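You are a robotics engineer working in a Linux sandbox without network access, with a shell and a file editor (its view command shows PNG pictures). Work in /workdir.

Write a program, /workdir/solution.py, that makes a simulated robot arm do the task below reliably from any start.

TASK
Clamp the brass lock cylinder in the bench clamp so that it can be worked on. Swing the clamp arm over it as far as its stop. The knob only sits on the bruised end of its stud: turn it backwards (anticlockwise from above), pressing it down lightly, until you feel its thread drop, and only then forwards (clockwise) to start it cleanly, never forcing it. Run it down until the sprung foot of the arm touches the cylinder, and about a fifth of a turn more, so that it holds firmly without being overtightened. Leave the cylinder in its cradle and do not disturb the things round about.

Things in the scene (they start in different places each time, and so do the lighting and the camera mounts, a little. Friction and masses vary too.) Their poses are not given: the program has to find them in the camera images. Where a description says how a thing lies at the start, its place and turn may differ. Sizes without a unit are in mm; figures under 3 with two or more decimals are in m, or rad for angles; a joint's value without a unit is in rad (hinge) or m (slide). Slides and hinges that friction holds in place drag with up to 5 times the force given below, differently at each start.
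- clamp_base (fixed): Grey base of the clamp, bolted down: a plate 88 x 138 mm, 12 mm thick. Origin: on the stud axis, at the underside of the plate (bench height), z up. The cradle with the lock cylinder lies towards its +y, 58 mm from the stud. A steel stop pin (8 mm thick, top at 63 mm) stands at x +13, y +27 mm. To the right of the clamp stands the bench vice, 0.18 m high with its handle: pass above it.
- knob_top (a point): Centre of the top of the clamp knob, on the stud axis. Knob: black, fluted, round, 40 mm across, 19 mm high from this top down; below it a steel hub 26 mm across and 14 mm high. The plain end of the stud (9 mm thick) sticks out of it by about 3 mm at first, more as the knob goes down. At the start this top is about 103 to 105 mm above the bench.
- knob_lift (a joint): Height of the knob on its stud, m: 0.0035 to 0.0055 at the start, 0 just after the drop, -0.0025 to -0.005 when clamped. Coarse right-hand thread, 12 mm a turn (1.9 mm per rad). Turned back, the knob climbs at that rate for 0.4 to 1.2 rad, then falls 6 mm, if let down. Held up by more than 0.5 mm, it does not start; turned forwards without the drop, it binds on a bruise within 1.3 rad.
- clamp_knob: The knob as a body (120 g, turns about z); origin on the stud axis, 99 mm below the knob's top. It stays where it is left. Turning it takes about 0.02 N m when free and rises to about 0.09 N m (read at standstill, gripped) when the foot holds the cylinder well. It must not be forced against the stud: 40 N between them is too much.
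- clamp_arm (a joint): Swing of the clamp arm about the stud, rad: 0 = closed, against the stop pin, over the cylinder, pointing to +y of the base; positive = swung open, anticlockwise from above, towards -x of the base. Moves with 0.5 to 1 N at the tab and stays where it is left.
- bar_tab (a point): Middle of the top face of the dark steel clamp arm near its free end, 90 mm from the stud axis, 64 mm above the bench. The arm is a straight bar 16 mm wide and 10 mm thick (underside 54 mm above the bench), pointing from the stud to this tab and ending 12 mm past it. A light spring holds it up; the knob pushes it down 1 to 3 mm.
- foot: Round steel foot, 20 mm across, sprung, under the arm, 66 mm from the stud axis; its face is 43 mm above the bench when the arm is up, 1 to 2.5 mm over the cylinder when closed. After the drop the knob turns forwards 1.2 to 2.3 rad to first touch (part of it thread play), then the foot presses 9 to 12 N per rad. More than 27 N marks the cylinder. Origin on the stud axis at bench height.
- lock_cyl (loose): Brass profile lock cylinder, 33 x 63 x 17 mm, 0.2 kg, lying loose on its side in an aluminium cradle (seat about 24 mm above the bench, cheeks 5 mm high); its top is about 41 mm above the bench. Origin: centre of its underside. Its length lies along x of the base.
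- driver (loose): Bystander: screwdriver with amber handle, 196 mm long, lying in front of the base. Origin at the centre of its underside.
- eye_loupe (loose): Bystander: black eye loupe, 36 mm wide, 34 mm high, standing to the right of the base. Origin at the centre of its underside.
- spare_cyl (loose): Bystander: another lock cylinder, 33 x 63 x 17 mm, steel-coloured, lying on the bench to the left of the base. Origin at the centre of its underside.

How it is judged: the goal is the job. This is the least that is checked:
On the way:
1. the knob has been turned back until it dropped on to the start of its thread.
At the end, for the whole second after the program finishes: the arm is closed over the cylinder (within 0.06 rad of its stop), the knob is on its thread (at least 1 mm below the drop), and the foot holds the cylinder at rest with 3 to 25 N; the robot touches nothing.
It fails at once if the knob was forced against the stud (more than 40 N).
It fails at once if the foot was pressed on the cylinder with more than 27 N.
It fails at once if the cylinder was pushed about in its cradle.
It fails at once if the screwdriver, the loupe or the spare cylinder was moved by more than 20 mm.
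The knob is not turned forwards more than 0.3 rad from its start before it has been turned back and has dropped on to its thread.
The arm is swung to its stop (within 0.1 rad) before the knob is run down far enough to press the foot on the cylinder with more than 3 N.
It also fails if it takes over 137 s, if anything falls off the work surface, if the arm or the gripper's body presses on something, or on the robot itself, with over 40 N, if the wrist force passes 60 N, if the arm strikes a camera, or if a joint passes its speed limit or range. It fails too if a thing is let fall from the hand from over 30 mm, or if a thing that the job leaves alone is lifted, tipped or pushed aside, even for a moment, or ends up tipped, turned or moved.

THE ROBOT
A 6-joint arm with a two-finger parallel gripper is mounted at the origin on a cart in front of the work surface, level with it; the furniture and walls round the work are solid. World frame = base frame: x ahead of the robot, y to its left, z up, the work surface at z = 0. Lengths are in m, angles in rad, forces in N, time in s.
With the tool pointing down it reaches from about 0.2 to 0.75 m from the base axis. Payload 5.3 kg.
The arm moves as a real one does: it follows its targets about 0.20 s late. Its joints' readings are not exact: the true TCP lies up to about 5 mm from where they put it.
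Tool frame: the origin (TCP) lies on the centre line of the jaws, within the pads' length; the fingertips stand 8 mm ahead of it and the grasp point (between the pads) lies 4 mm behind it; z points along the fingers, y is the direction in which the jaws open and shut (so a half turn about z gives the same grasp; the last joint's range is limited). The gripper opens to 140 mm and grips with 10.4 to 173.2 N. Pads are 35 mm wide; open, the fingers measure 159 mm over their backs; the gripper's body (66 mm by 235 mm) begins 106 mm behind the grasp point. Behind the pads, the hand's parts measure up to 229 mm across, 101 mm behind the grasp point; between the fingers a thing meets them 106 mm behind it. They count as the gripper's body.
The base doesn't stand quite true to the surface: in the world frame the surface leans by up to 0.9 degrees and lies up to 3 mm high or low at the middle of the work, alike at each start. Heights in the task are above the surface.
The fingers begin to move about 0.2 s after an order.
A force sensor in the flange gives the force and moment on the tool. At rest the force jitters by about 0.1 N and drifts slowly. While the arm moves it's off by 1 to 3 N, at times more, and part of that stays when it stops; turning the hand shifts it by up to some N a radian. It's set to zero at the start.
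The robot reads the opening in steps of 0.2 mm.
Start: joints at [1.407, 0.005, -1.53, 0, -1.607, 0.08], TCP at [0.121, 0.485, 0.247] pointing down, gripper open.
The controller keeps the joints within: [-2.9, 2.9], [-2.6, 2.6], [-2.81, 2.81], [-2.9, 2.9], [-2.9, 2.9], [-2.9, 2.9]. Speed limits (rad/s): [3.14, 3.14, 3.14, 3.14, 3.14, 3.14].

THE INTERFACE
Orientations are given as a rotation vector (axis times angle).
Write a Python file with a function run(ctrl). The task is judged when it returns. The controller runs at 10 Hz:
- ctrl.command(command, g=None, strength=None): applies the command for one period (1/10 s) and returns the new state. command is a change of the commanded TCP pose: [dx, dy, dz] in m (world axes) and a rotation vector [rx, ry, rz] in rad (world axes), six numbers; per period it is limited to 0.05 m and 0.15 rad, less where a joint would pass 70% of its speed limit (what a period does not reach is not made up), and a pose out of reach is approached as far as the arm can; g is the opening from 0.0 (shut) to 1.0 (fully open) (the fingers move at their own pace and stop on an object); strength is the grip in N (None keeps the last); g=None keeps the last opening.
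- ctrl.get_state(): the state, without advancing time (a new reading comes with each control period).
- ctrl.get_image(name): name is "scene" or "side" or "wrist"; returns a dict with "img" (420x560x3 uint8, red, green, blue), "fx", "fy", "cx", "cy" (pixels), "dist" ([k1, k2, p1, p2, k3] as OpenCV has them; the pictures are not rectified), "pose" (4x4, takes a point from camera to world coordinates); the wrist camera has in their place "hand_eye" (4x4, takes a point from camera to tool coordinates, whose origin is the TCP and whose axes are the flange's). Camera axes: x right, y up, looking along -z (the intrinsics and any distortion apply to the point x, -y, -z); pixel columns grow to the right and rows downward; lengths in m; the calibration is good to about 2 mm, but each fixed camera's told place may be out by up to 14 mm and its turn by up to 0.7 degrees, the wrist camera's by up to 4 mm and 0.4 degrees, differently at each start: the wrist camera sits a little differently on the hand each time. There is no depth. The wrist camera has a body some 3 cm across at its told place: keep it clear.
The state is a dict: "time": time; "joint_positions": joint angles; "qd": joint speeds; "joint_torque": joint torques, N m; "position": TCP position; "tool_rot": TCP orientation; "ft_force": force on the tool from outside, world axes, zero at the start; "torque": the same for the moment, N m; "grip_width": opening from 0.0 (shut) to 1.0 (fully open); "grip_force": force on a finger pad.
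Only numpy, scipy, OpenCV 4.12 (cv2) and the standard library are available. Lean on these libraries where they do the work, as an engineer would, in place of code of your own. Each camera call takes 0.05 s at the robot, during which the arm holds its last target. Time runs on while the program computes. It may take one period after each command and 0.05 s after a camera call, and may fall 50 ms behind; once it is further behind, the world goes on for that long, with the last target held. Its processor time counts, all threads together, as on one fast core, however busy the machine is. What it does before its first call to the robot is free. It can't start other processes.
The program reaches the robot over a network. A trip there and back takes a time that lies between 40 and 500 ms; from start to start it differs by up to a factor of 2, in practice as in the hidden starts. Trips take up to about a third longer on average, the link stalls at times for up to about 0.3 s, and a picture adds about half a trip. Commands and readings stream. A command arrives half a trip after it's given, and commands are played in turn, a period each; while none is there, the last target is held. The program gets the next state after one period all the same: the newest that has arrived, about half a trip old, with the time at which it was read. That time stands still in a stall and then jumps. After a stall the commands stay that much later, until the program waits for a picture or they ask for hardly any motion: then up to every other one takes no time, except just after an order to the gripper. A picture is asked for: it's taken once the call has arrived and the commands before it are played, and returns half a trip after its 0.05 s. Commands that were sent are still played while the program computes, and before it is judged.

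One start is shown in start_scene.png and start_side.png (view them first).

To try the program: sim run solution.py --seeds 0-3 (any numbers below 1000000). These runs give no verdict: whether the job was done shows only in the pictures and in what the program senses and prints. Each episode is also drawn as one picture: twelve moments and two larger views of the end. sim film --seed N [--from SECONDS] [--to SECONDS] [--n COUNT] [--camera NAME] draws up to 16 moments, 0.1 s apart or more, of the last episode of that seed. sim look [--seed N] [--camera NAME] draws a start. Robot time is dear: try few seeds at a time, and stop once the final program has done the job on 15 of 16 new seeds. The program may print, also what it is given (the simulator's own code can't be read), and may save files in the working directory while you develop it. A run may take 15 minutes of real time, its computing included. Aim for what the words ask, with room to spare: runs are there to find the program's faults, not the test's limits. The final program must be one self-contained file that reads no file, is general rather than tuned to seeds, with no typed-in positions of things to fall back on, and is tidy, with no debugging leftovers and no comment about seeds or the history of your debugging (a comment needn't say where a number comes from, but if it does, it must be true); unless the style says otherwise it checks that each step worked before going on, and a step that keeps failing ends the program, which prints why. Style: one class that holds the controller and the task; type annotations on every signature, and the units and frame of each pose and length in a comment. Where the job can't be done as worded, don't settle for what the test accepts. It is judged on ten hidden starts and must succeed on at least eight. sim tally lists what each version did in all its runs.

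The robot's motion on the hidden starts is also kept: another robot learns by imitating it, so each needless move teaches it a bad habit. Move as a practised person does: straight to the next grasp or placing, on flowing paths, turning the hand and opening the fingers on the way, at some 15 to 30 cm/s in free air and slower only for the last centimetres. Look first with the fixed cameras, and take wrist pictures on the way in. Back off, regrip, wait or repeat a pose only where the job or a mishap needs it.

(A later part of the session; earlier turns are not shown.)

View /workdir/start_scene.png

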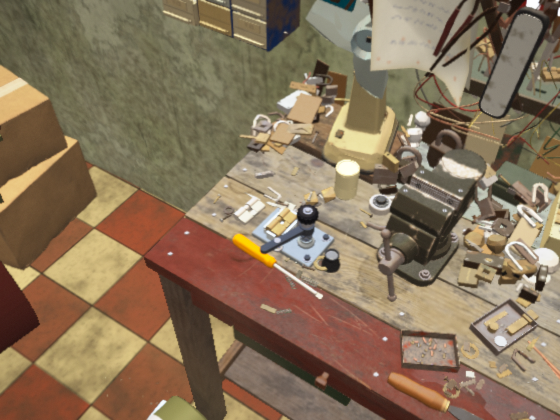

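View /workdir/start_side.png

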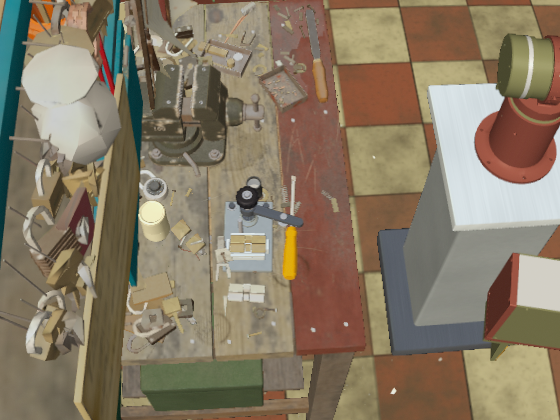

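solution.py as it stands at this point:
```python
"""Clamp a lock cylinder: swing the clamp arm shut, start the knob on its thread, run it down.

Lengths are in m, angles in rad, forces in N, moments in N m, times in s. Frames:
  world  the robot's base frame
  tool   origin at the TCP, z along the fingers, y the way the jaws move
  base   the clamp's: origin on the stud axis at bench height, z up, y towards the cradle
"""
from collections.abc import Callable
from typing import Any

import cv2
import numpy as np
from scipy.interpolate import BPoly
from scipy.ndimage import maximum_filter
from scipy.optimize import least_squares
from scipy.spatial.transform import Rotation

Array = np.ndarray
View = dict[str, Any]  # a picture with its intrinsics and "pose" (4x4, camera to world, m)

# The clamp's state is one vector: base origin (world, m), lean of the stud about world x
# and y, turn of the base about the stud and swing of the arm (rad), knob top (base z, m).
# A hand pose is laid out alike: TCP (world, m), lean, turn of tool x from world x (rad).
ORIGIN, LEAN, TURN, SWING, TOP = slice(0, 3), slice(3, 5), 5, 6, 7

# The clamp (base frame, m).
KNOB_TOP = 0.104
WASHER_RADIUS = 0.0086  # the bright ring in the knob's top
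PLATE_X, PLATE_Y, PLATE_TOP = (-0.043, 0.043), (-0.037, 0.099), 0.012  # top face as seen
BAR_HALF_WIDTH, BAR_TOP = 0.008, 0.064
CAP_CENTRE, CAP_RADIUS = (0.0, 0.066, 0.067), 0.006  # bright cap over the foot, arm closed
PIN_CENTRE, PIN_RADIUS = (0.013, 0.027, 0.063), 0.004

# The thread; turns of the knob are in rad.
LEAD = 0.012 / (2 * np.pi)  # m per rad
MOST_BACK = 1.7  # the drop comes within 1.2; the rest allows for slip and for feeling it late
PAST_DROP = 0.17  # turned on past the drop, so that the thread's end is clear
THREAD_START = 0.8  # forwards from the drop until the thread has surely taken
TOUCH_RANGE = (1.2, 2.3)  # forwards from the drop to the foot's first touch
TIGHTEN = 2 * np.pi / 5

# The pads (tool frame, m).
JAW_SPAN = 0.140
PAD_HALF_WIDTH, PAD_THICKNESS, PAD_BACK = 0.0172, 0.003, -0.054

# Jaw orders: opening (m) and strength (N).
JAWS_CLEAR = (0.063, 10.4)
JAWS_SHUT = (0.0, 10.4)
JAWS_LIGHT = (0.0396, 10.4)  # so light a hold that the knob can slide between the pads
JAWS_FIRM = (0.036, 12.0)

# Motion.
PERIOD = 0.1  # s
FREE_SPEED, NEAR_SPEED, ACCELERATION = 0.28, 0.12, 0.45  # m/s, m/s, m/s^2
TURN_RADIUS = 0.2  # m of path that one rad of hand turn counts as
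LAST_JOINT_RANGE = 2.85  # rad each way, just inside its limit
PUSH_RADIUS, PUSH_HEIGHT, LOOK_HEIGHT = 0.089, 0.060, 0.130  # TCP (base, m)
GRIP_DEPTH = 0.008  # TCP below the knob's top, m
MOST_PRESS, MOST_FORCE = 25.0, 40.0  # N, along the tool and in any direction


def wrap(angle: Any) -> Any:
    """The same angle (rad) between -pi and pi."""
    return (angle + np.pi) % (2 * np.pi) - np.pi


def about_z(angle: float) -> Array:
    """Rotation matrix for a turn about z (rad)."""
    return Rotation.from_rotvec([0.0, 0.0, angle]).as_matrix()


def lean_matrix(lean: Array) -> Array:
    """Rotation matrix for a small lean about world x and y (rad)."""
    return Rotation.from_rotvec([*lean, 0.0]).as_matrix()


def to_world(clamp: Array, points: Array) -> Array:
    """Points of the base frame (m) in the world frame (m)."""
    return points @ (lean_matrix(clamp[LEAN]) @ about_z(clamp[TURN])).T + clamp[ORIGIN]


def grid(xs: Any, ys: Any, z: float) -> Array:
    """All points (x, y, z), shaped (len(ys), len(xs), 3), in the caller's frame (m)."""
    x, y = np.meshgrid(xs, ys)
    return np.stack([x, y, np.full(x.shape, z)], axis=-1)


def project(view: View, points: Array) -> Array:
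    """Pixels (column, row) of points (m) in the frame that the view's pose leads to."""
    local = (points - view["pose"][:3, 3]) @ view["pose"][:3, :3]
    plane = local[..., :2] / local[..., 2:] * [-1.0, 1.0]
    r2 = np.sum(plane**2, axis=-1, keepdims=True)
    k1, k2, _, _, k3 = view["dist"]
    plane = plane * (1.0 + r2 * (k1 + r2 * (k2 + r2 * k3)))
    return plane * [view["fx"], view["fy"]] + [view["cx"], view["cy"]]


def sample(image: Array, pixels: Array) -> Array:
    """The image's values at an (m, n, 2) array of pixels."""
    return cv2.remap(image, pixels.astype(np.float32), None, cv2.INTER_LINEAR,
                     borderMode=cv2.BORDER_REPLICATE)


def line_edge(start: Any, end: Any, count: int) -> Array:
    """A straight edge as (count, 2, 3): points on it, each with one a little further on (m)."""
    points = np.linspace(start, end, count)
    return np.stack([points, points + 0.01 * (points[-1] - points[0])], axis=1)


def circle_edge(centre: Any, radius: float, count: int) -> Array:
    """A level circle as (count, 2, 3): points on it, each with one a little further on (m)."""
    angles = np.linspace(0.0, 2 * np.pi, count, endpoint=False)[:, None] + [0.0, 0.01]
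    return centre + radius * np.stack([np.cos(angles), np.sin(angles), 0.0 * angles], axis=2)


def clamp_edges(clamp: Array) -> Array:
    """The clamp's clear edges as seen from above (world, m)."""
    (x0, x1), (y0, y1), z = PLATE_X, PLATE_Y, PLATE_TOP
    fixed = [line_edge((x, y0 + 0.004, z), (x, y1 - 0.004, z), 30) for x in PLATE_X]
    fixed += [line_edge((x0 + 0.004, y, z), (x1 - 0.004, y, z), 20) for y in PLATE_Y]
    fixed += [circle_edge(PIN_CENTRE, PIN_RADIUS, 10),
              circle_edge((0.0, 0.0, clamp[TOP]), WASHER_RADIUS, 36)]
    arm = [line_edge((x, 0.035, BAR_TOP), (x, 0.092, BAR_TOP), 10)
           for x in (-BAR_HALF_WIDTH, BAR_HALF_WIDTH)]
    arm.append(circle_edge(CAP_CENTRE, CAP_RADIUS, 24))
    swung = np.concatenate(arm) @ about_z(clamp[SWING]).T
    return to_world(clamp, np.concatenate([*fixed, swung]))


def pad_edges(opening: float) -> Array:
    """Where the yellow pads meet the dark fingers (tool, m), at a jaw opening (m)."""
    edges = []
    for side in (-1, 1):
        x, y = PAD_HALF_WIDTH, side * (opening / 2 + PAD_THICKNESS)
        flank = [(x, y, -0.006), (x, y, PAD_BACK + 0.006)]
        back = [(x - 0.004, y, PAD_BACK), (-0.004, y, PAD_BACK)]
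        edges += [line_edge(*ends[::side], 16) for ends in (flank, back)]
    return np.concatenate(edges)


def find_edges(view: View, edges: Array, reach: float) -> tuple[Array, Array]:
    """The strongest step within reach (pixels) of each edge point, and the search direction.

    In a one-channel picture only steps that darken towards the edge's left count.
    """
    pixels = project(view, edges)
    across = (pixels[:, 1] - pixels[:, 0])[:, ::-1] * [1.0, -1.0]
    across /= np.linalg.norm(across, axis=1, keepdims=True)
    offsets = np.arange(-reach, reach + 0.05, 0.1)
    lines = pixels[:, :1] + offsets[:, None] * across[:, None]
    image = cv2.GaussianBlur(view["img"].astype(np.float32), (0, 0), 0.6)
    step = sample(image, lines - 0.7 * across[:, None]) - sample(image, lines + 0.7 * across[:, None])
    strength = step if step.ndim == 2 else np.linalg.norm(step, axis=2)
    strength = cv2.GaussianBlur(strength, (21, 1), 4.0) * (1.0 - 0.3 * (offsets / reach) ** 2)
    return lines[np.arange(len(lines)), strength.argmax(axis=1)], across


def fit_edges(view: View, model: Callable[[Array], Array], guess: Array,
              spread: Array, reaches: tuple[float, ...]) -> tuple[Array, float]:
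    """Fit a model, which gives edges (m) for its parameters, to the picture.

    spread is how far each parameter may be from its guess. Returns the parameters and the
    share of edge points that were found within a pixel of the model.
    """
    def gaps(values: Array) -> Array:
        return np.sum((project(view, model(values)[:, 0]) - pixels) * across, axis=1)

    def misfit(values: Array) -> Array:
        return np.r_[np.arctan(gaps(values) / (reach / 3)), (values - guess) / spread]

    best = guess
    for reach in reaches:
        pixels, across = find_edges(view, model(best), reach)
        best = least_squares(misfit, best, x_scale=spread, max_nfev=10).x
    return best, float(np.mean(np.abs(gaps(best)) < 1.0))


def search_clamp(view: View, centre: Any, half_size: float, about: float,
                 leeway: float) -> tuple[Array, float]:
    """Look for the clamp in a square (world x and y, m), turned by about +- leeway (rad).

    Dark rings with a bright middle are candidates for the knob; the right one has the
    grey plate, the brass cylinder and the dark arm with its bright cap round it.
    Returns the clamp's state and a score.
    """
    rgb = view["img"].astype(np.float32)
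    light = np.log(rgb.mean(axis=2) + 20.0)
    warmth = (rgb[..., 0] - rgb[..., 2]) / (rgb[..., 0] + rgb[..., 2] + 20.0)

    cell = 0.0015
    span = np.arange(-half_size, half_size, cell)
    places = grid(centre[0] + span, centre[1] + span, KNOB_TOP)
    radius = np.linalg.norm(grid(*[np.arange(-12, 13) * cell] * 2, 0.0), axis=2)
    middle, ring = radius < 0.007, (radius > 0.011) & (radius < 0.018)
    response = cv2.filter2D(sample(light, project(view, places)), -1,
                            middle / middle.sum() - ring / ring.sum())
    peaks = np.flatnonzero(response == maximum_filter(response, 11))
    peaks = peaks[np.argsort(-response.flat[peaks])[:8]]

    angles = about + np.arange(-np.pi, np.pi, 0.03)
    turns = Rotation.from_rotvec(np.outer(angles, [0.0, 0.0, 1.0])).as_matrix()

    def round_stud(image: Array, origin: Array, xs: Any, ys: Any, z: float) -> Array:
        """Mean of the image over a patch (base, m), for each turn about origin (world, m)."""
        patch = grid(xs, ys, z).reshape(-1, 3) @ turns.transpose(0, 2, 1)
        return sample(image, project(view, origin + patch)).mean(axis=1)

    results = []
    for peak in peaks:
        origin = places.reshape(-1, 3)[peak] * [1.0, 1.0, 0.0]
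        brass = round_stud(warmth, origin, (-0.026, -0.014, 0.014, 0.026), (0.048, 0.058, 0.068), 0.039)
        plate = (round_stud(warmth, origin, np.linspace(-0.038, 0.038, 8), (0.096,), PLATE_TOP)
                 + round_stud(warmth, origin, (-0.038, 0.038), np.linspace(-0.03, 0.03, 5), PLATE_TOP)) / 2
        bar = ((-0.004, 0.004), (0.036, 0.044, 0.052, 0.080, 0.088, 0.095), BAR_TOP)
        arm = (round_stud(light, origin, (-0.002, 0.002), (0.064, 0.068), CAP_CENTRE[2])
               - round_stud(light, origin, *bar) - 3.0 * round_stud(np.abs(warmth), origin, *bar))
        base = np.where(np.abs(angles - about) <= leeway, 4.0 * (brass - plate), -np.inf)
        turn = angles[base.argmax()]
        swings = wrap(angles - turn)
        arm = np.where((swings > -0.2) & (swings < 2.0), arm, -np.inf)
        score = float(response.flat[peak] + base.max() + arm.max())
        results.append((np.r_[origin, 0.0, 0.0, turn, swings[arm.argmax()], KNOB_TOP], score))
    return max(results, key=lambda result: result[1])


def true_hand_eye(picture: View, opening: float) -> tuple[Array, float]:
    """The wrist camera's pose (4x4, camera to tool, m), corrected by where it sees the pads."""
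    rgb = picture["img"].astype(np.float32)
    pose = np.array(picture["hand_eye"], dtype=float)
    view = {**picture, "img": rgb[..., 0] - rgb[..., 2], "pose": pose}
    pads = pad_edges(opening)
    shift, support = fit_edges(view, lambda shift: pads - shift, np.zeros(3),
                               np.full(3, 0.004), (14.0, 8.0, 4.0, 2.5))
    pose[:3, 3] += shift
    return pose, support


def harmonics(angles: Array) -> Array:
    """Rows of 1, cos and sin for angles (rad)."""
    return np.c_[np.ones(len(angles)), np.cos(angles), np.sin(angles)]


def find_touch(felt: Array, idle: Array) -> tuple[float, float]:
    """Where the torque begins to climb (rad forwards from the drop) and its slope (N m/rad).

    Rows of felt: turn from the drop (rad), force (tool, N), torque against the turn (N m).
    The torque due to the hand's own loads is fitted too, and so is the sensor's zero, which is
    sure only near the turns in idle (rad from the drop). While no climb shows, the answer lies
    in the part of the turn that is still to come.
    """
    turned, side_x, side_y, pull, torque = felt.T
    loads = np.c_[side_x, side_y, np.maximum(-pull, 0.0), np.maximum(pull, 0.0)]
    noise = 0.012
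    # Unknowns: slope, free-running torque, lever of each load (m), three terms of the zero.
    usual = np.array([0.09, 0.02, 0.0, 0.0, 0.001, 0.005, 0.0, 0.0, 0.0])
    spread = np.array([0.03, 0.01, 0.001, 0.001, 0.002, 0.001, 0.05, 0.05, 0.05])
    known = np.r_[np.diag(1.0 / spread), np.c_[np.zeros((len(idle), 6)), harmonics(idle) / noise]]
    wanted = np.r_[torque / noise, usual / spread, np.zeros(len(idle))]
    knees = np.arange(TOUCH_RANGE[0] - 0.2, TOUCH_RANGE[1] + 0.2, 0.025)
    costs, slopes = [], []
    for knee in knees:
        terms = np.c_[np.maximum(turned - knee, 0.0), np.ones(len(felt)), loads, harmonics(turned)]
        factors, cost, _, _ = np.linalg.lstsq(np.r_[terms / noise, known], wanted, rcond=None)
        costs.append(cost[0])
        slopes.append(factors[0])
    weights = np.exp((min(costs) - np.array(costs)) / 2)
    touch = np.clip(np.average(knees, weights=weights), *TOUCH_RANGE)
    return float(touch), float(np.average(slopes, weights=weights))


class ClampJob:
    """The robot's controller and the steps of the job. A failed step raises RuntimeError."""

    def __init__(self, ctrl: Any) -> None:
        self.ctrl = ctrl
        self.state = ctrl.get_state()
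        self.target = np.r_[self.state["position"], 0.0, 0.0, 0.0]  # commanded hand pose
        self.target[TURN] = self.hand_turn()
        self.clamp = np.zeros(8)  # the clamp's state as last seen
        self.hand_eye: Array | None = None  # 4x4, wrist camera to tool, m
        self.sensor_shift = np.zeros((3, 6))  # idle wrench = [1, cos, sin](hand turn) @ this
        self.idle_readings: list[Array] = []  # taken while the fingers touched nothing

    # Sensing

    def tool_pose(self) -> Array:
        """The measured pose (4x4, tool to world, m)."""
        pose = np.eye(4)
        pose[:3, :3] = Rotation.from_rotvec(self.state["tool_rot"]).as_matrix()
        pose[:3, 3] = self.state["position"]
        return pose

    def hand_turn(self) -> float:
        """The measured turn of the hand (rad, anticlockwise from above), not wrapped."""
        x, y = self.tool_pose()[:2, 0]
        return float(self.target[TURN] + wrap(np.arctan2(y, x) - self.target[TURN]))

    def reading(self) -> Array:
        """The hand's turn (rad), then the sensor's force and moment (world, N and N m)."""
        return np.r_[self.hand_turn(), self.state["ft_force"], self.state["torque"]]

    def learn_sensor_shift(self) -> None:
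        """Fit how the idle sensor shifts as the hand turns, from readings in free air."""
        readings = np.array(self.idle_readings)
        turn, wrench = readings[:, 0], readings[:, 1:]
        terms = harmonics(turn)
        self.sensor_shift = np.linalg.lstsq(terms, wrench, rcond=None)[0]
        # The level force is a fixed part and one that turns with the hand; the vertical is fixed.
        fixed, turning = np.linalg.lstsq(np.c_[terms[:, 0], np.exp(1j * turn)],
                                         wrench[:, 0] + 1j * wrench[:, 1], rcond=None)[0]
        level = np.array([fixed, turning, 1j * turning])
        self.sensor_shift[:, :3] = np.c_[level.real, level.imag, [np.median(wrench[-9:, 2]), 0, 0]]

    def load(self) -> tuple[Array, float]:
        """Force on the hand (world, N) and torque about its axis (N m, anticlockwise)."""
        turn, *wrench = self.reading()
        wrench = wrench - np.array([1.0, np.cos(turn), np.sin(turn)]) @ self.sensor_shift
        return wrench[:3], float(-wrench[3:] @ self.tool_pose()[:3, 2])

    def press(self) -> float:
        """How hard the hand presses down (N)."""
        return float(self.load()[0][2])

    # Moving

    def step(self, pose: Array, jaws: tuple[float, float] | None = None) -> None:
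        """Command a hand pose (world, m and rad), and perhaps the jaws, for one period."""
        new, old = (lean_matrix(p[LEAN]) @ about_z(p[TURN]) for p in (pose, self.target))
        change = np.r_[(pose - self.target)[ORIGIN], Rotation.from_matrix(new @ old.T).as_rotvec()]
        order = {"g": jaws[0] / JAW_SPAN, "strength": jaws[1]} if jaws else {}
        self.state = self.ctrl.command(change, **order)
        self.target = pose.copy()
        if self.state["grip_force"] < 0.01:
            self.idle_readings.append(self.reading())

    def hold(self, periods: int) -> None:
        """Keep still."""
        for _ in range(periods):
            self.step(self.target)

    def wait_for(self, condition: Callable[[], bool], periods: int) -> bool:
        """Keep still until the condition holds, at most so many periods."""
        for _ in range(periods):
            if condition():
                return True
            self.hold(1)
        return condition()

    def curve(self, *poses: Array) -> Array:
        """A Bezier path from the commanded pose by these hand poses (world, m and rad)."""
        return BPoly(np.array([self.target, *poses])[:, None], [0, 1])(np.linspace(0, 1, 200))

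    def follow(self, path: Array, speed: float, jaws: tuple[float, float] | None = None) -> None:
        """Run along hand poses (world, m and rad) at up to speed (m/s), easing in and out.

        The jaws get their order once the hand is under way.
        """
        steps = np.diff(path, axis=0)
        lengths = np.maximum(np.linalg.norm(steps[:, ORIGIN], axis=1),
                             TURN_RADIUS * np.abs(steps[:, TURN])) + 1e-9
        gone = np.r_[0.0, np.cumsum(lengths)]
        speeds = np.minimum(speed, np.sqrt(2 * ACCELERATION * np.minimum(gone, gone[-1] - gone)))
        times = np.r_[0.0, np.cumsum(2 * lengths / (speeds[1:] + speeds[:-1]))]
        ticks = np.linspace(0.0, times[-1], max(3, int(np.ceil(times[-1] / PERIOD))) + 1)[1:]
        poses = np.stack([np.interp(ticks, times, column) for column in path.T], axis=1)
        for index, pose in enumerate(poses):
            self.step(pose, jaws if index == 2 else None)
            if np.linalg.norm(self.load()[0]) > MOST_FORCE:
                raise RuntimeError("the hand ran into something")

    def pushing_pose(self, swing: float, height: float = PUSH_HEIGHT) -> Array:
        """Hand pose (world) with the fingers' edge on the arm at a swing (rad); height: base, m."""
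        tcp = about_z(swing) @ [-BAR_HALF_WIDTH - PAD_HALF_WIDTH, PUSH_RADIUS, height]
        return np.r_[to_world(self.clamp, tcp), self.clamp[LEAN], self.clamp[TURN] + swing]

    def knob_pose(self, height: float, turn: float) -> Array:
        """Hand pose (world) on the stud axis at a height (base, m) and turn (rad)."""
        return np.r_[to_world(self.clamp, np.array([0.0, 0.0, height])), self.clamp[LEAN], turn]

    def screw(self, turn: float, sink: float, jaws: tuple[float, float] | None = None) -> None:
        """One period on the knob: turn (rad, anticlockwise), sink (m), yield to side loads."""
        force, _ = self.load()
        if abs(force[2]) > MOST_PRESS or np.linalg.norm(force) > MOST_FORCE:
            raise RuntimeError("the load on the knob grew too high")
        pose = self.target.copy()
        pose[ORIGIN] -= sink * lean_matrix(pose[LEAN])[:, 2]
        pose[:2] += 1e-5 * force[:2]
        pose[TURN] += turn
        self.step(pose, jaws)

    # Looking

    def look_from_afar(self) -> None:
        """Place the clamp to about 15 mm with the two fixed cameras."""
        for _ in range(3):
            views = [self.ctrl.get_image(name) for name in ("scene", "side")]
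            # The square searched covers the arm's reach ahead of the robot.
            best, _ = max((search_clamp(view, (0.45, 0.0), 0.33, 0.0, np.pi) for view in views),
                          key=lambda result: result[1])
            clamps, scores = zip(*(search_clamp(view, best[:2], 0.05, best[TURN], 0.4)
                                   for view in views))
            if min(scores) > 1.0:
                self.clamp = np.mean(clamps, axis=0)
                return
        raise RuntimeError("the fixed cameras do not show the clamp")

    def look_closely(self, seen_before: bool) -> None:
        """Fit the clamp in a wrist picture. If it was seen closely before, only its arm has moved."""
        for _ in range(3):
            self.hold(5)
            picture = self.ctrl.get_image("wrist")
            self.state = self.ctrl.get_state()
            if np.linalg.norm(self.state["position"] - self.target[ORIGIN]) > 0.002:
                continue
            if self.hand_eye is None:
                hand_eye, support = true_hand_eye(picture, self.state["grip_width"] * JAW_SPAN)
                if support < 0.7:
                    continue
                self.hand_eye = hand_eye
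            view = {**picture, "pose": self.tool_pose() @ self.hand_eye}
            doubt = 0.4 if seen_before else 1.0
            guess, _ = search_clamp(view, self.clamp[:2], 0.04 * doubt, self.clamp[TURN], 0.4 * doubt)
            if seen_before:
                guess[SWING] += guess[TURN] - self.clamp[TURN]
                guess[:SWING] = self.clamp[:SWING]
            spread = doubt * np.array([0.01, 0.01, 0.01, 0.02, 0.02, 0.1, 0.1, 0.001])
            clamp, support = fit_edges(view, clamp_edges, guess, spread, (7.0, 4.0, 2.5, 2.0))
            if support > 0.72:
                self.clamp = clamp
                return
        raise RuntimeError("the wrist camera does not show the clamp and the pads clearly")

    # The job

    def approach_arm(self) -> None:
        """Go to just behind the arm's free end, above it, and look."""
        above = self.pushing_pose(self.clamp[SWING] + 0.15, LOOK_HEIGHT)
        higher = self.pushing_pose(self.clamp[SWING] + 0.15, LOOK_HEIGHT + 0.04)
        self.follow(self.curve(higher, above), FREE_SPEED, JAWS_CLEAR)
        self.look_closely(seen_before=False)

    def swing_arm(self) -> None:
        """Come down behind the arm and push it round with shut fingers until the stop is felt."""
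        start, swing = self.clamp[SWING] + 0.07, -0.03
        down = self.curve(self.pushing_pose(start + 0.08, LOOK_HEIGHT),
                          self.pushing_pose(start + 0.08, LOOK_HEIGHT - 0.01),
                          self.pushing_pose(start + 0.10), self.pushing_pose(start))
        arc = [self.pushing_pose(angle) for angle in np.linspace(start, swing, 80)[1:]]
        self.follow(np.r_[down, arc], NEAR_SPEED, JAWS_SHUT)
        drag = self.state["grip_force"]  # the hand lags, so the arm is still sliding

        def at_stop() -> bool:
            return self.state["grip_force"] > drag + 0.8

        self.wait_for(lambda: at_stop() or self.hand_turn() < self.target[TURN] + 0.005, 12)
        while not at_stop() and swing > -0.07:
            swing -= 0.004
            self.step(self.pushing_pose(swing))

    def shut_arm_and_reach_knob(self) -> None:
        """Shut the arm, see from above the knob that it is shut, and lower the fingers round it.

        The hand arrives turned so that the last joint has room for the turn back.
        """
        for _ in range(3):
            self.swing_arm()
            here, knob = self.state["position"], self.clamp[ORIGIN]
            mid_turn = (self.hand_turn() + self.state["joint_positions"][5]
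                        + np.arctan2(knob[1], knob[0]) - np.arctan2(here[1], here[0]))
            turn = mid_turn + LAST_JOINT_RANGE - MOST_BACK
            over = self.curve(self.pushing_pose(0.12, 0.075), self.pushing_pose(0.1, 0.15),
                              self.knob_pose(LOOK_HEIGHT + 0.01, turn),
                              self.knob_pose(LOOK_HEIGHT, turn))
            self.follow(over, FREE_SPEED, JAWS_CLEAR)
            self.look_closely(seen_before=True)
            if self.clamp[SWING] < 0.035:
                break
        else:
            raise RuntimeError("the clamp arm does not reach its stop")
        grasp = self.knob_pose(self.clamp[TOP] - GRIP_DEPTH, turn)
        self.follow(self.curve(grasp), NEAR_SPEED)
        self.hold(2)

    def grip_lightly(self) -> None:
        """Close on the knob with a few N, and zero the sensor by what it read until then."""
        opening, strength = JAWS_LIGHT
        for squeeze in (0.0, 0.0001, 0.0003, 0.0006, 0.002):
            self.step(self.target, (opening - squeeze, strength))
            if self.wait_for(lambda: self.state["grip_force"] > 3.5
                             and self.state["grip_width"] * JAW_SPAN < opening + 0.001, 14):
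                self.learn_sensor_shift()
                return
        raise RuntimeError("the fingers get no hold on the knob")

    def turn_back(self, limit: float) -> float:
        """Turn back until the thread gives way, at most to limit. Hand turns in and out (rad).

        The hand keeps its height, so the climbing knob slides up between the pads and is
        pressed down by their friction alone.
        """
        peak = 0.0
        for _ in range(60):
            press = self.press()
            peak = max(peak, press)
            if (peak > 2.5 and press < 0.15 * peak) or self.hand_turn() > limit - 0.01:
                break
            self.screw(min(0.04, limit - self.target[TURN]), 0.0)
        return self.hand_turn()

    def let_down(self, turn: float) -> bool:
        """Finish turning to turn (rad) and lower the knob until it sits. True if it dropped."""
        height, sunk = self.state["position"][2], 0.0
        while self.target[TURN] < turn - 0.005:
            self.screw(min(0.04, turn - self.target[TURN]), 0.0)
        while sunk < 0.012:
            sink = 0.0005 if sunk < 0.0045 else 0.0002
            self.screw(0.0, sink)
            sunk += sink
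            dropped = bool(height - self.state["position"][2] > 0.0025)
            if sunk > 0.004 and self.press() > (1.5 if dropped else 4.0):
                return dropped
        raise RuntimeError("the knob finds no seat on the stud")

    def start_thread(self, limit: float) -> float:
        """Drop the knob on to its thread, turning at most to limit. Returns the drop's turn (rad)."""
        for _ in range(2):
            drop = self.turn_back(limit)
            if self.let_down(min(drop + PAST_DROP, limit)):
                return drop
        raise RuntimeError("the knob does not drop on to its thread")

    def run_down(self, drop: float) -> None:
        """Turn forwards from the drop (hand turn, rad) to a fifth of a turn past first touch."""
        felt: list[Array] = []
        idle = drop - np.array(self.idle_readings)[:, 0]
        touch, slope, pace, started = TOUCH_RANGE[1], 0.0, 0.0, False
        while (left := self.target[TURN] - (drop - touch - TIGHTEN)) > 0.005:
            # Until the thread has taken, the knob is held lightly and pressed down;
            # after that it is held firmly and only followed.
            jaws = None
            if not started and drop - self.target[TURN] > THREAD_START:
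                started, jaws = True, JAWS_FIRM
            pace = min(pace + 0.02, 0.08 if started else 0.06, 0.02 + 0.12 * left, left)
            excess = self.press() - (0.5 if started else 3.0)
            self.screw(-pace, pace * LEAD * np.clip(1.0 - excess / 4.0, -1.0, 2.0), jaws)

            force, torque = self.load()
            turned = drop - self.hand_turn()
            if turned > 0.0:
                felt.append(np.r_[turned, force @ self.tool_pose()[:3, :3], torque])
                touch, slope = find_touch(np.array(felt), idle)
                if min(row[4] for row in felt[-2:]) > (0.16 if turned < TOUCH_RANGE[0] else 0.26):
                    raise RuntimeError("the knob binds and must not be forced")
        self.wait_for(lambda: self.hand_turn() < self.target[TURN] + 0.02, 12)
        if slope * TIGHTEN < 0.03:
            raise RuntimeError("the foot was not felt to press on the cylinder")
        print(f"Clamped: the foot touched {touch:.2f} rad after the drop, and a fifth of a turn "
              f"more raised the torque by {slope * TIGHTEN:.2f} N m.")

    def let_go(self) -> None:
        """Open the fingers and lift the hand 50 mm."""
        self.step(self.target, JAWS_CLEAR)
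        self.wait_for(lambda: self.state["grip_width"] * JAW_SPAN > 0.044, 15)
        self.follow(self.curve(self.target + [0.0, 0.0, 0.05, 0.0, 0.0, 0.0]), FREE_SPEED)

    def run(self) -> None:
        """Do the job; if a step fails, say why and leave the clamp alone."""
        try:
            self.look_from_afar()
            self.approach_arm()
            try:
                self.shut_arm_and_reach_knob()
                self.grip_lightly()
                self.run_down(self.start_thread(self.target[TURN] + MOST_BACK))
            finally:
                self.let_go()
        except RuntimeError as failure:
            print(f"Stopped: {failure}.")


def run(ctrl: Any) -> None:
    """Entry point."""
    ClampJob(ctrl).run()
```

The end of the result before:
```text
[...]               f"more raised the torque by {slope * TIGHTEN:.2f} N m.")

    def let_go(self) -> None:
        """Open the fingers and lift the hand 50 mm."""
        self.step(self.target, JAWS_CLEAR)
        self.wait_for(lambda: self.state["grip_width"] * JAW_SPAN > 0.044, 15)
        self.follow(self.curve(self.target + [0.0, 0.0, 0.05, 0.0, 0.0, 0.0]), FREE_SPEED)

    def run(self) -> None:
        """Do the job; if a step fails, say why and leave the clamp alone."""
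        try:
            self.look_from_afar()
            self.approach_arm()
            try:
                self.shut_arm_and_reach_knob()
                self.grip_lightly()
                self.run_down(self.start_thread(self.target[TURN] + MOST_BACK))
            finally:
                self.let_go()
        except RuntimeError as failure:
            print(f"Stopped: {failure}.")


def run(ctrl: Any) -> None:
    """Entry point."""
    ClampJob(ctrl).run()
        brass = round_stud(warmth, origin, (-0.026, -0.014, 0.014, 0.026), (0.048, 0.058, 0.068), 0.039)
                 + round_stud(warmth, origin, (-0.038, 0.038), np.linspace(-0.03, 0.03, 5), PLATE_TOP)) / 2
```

```bash
cd /workdir; python3 - <<'E'
import re
s=open('solution.py').read()
def rep(a,b):
    global s
    assert a in s,a;s=s.replace(a,b)
i=s.index("    results = []");j=s.index("        base = np.where")
s=s[:i]+'''    cylinder = ((-0.026, -0.014, 0.014, 0.026), (0.048, 0.058, 0.068), 0.039)
    plate_end = (np.linspace(-0.038, 0.038, 8), (0.096,), PLATE_TOP)
    plate_sides = ((-0.038, 0.038), np.linspace(-0.03, 0.03, 5), PLATE_TOP)
    bar = ((-0.004, 0.004), (0.036, 0.044, 0.052, 0.080, 0.088, 0.095), BAR_TOP)
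    cap = ((-0.002, 0.002), (0.064, 0.068), CAP_CENTRE[2])
    results = []
    for peak in peaks:
        origin = places.reshape(-1, 3)[peak] * [1.0, 1.0, 0.0]
        brass = round_stud(warmth, origin, *cylinder)
        plate = (round_stud(warmth, origin, *plate_end) + round_stud(warmth, origin, *plate_sides)) / 2
        arm = (round_stud(light, origin, *cap) - round_stud(light, origin, *bar)
               - 3.0 * round_stud(np.abs(warmth), origin, *bar))
'''+s[j:]
s=re.sub(r"\b(xs|ys|start|end|centre): Any",r"\1: ArrayLike",s)
rep("def wrap(angle: Any) -> Any","def wrap(angle: float | Array) -> float | Array")
rep("view: View, centre: ArrayLike","view: View, centre: Array")
rep("""            # The square searched covers the arm's reach ahead of the robot.
            best, _ = max((search_clamp(view, (0.45, 0.0), 0.33, 0.0, np.pi)""","            best, _ = max((search_clamp(view, *WORKSPACE, 0.0, np.pi)")
rep("PERIOD = 0.1","WORKSPACE = np.array([0.45, 0.0]), 0.33  # middle and half side of the robot's reach (world, m)\nPERIOD = 0.1")
rep("from scipy.interpolate","from numpy.typing import ArrayLike\nfrom scipy.interpolate")
open('solution.py','w').write(s)
E
sim run solution.py --seeds 100-107
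```

```text
seed 100: ran (26.85 s, 0.32 s of it while the program computed)
  peaks (forces smoothed over 0.04 s; joint_speed as a share of its limit): {'wrist_N': 12.73, 'joint_speed': 0.48}
  printed:
    Clamped: the foot touched 1.68 rad after the drop, and a fifth of a turn more raised the torque by 0.17 N m.
seed 101: ran (27.06 s, 0.27 s of it while the program computed)
  peaks (forces smoothed over 0.04 s; joint_speed as a share of its limit): {'wrist_N': 16.02, 'joint_speed': 0.49}
  printed:
    Clamped: the foot touched 1.80 rad after the drop, and a fifth of a turn more raised the torque by 0.17 N m.
seed 102: ran (26.46 s, 0.28 s of it while the program computed)
  peaks (forces smoothed over 0.04 s; joint_speed as a share of its limit): {'wrist_N': 12.04, 'joint_speed': 0.49}
  printed:
    Clamped: the foot touched 1.41 rad after the drop, and a fifth of a turn more raised the torque by 0.12 N m.
seed 103: ran (27.91 s, 0.32 s of it while the program computed)
  peaks (forces smoothed over 0.04 s; joint_speed as a share of its limit): {'wrist_N': 12.64, 'joint_speed': 0.47}
  printed:
    Clamped: the foot touched 1.87 rad after the drop, and a fifth of a turn more raised the torque by 0.14 N m.
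seed 104: ran (26.52 s, 0.28 s of it while the program computed)
  peaks (forces smoothed over 0.04 s; joint_speed as a share of its limit): {'wrist_N': 12.71, 'joint_speed': 0.48}
  printed:
    Clamped: the foot touched 1.81 rad after the drop, and a fifth of a turn more raised the torque by 0.16 N m.
seed 105: ran (26.92 s, 0.3 s of it while the program computed)
  peaks (forces smoothed over 0.04 s; joint_speed as a share of its limit): {'wrist_N': 12.92, 'joint_speed': 0.48}
  printed:
    Clamped: the foot touched 1.48 rad after the drop, and a fifth of a turn more raised the torque by 0.13 N m.
seed 106: ran (27.21 s, 0.25 s of it while the program computed)
  peaks (forces smoothed over 0.04 s; joint_speed as a share of its limit): {'wrist_N': 11.7, 'joint_speed': 0.48}
  printed:
    Clamped: the foot touched 1.83 rad after the drop, and a fifth of a turn more raised the torque by 0.13 N m.
seed 107: ran (28.7 s, 0.28 s of it while the program computed)
  peaks (forces smoothed over 0.04 s; joint_speed as a share of its limit): {'wrist_N': 18.46, 'joint_speed': 0.49}
  printed:
    Clamped: the foot touched 1.76 rad after the drop, and a fifth of a turn more raised the torque by 0.12 N m.
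seed 100 drawn, picture: /workdir/pics/film_32_100.png
seed 101 drawn, picture: /workdir/pics/film_32_101.png
seed 102 drawn, picture: /workdir/pics/film_32_102.png
seed 103 drawn, picture: /workdir/pics/film_32_103.png
seed 104 drawn, picture: /workdir/pics/film_32_104.png
seed 105 drawn, picture: /workdir/pics/film_32_105.png
seed 106 drawn, picture: /workdir/pics/film_32_106.png
seed 107 drawn, picture: /workdir/pics/film_32_107.png
8 run
```

```bash
cd /workdir; sim run solution.py --seeds 108-115 | grep -v drawn; sim tally; python3 -c "
import cv2,glob,numpy as np
I=[cv2.resize(cv2.imread(glob.glob(f'pics/film_*_{s}.png')[0])[675:,:600],None,fx=.8,fy=.8,interpolation=cv2.INTER_AREA) for s in range(100,116)]
cv2.imwrite('d/m.png',np.vstack([np.hstack(I[k:k+4]) for k in range(0,16,4)]))"
```

View /workdir/d/m.png

View /workdir/pics/film_32_107.png

```text
seed 108: ran (25.83 s, 0.25 s of it while the program computed)
  peaks (forces smoothed over 0.04 s; joint_speed as a share of its limit): {'wrist_N': 11.78, 'joint_speed': 0.49}
  printed:
    Clamped: the foot touched 1.94 rad after the drop, and a fifth of a turn more raised the torque by 0.16 N m.
seed 109: ran (27.53 s, 0.31 s of it while the program computed)
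  peaks (forces smoothed over 0.04 s; joint_speed as a share of its limit): {'wrist_N': 13.29, 'joint_speed': 0.47}
  printed:
    Clamped: the foot touched 2.30 rad after the drop, and a fifth of a turn more raised the torque by 0.17 N m.
seed 110: ran (28.62 s, 0.27 s of it while the program computed)
  peaks (forces smoothed over 0.04 s; joint_speed as a share of its limit): {'wrist_N': 12.37, 'joint_speed': 0.49}
  printed:
    Clamped: the foot touched 1.97 rad after the drop, and a fifth of a turn more raised the torque by 0.13 N m.
seed 111: ran (28.02 s, 0.32 s of it while the program computed)
  peaks (forces smoothed over 0.04 s; joint_speed as a share of its limit): {'wrist_N': 10.16, 'joint_speed': 0.5}
  printed:
    Clamped: the foot touched 1.65 rad after the drop, and a fifth of a turn more raised the torque by 0.13 N m.
seed 112: ran (25.76 s, 0.27 s of it while the program computed)
  peaks (forces smoothed over 0.04 s; joint_speed as a share of its limit): {'wrist_N': 11.71, 'joint_speed': 0.47}
  printed:
    Clamped: the foot touched 1.28 rad after the drop, and a fifth of a turn more raised the torque by 0.09 N m.
seed 113: ran (28.03 s, 0.28 s of it while the program computed)
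  peaks (forces smoothed over 0.04 s; joint_speed as a share of its limit): {'wrist_N': 17.35, 'joint_speed': 0.48}
  printed:
    Clamped: the foot touched 1.64 rad after the drop, and a fifth of a turn more raised the torque by 0.10 N m.
seed 114: ran (27.69 s, 0.28 s of it while the program computed)
  peaks (forces smoothed over 0.04 s; joint_speed as a share of its limit): {'wrist_N': 15.18, 'joint_speed': 0.49}
  printed:
    Clamped: the foot touched 1.75 rad after the drop, and a fifth of a turn more raised the torque by 0.13 N m.
seed 115: ran (28.15 s, 0.28 s of it while the program computed)
  peaks (forces smoothed over 0.04 s; joint_speed as a share of its limit): {'wrist_N': 22.43, 'joint_speed': 0.47}
  printed:
    Clamped: the foot touched 1.60 rad after the drop, and a fifth of a turn more raised the torque by 0.15 N m.
8 run
version 1, probe.py: 4 runs, on seeds 0-3; peak wrist force 0 N, highest fall 0 mm, largest shift of a thing to be left alone 0 mm
version 2, probe.py: 3 runs, on seeds 0-2; peak wrist force 1 N, highest fall 0 mm, largest shift of a thing to be left alone 0 mm
version 3, e1.py: 1 runs, on seeds 0; peak wrist force 23 N, highest fall 0 mm, largest shift of a thing to be left alone 0 mm
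version 4, e1.py: 1 runs, on seeds 0; peak wrist force 18 N, highest fall 0 mm, largest shift of a thing to be left alone 0 mm
version 5, dev.py: 4 runs, on seeds 1-4; peak wrist force 24 N, highest fall 0 mm, largest shift of a thing to be left alone 0 mm
version 6, ref.py: 1 runs, on seeds 3; peak wrist force 13 N, highest fall 0 mm, largest shift of a thing to be left alone 0 mm
version 7, dev.py: 4 runs, on seeds 1-4; peak wrist force 17 N, highest fall 0 mm, largest shift of a thing to be left alone 0 mm
version 8, dev.py: 6 runs, on seeds 10-15; peak wrist force 16 N, highest fall 0 mm, largest shift of a thing to be left alone 0 mm
version 9, solution.py as it stands: 16 runs, on seeds 100-115; peak wrist force 22 N, highest fall 0 mm, largest shift of a thing to be left alone 0 mm
```

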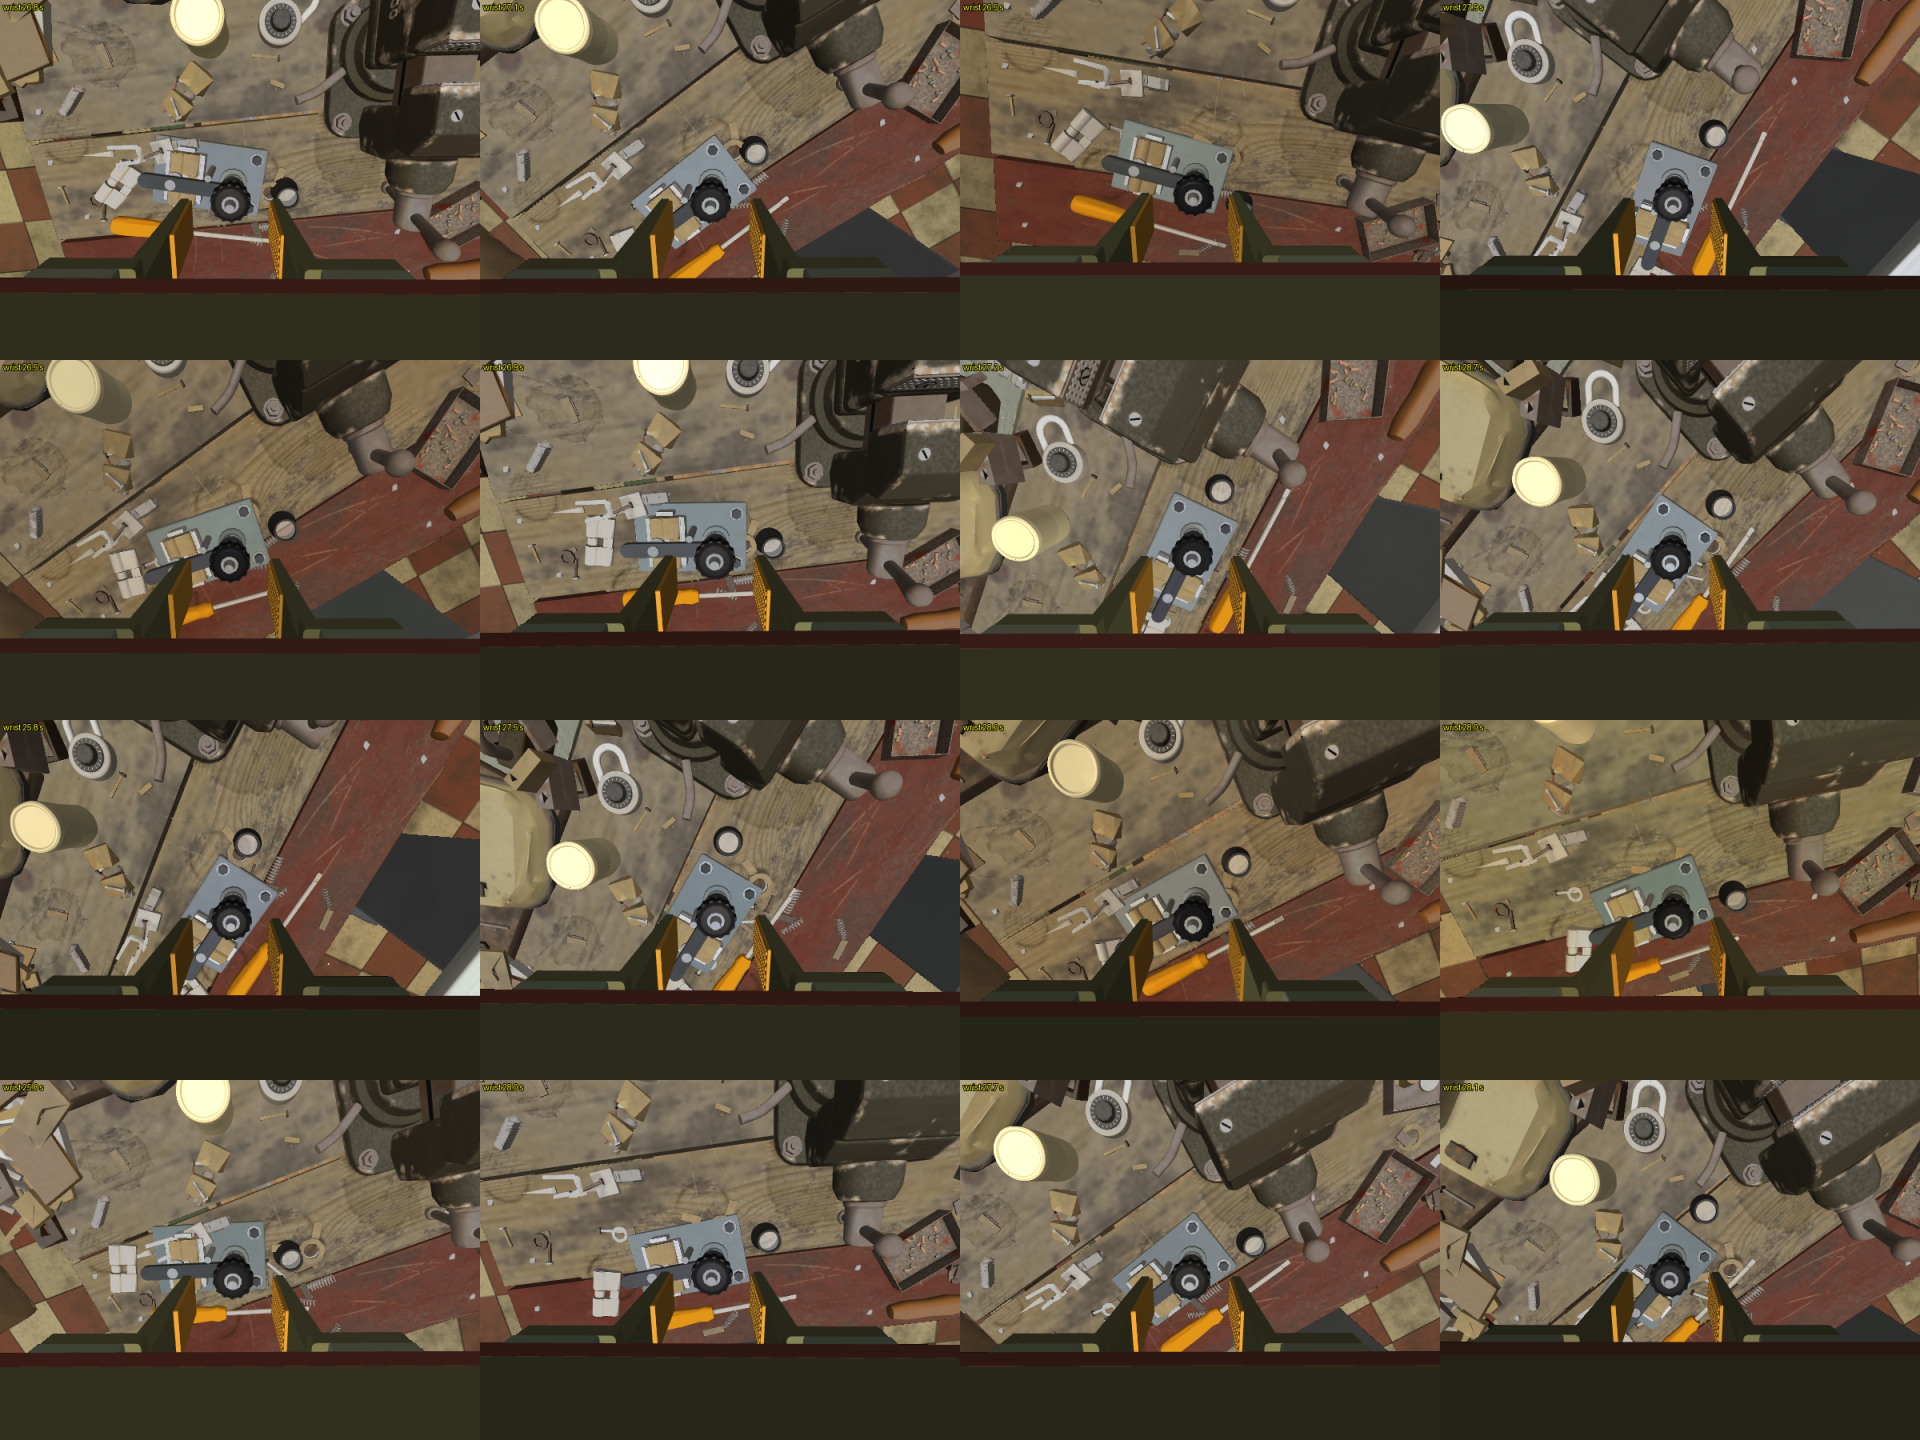

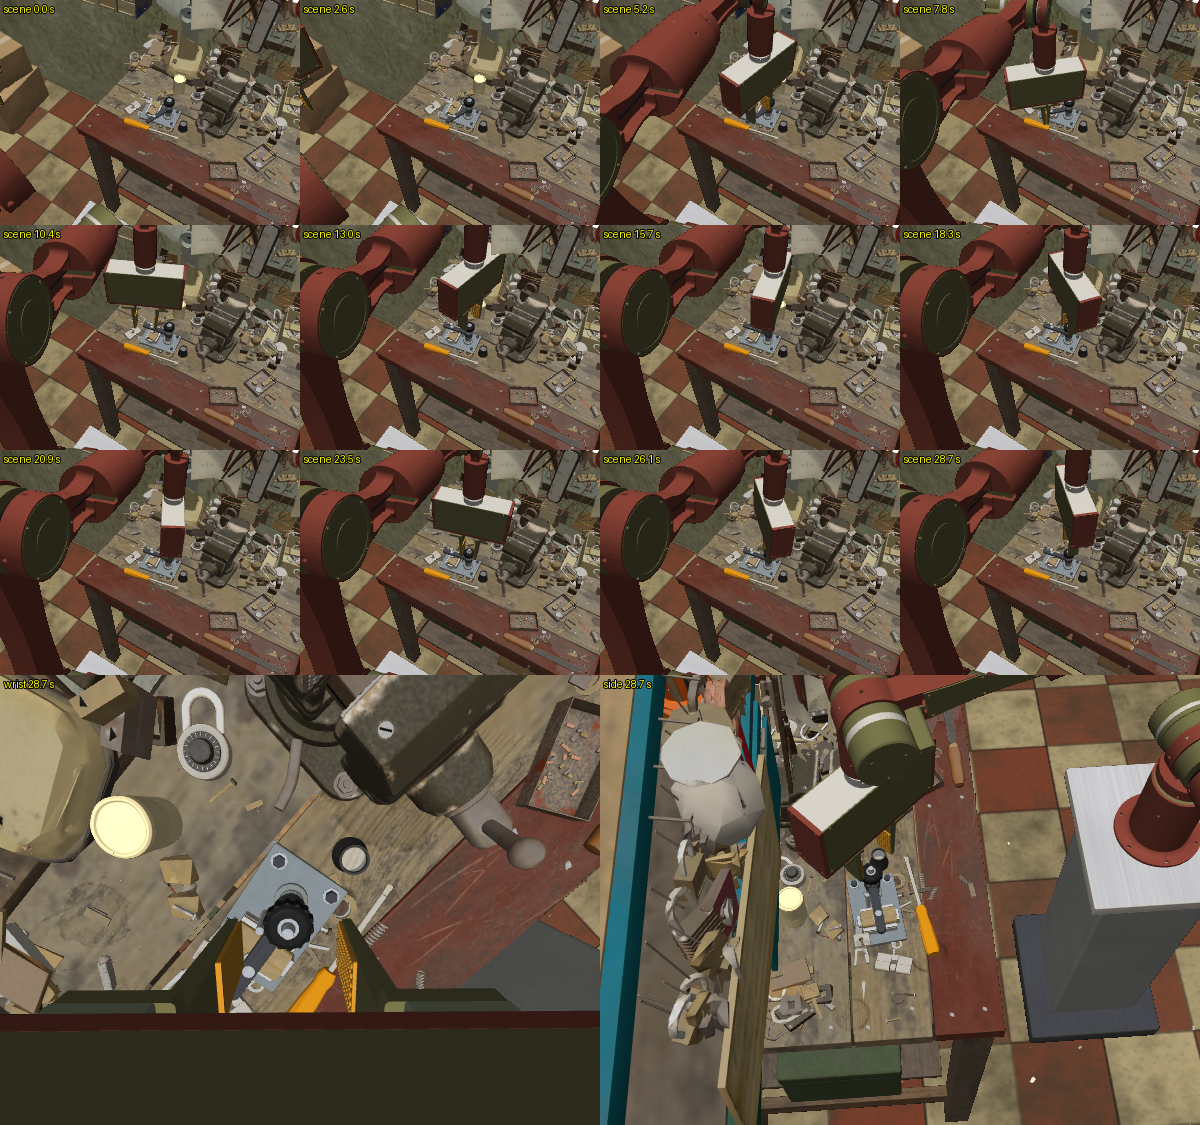

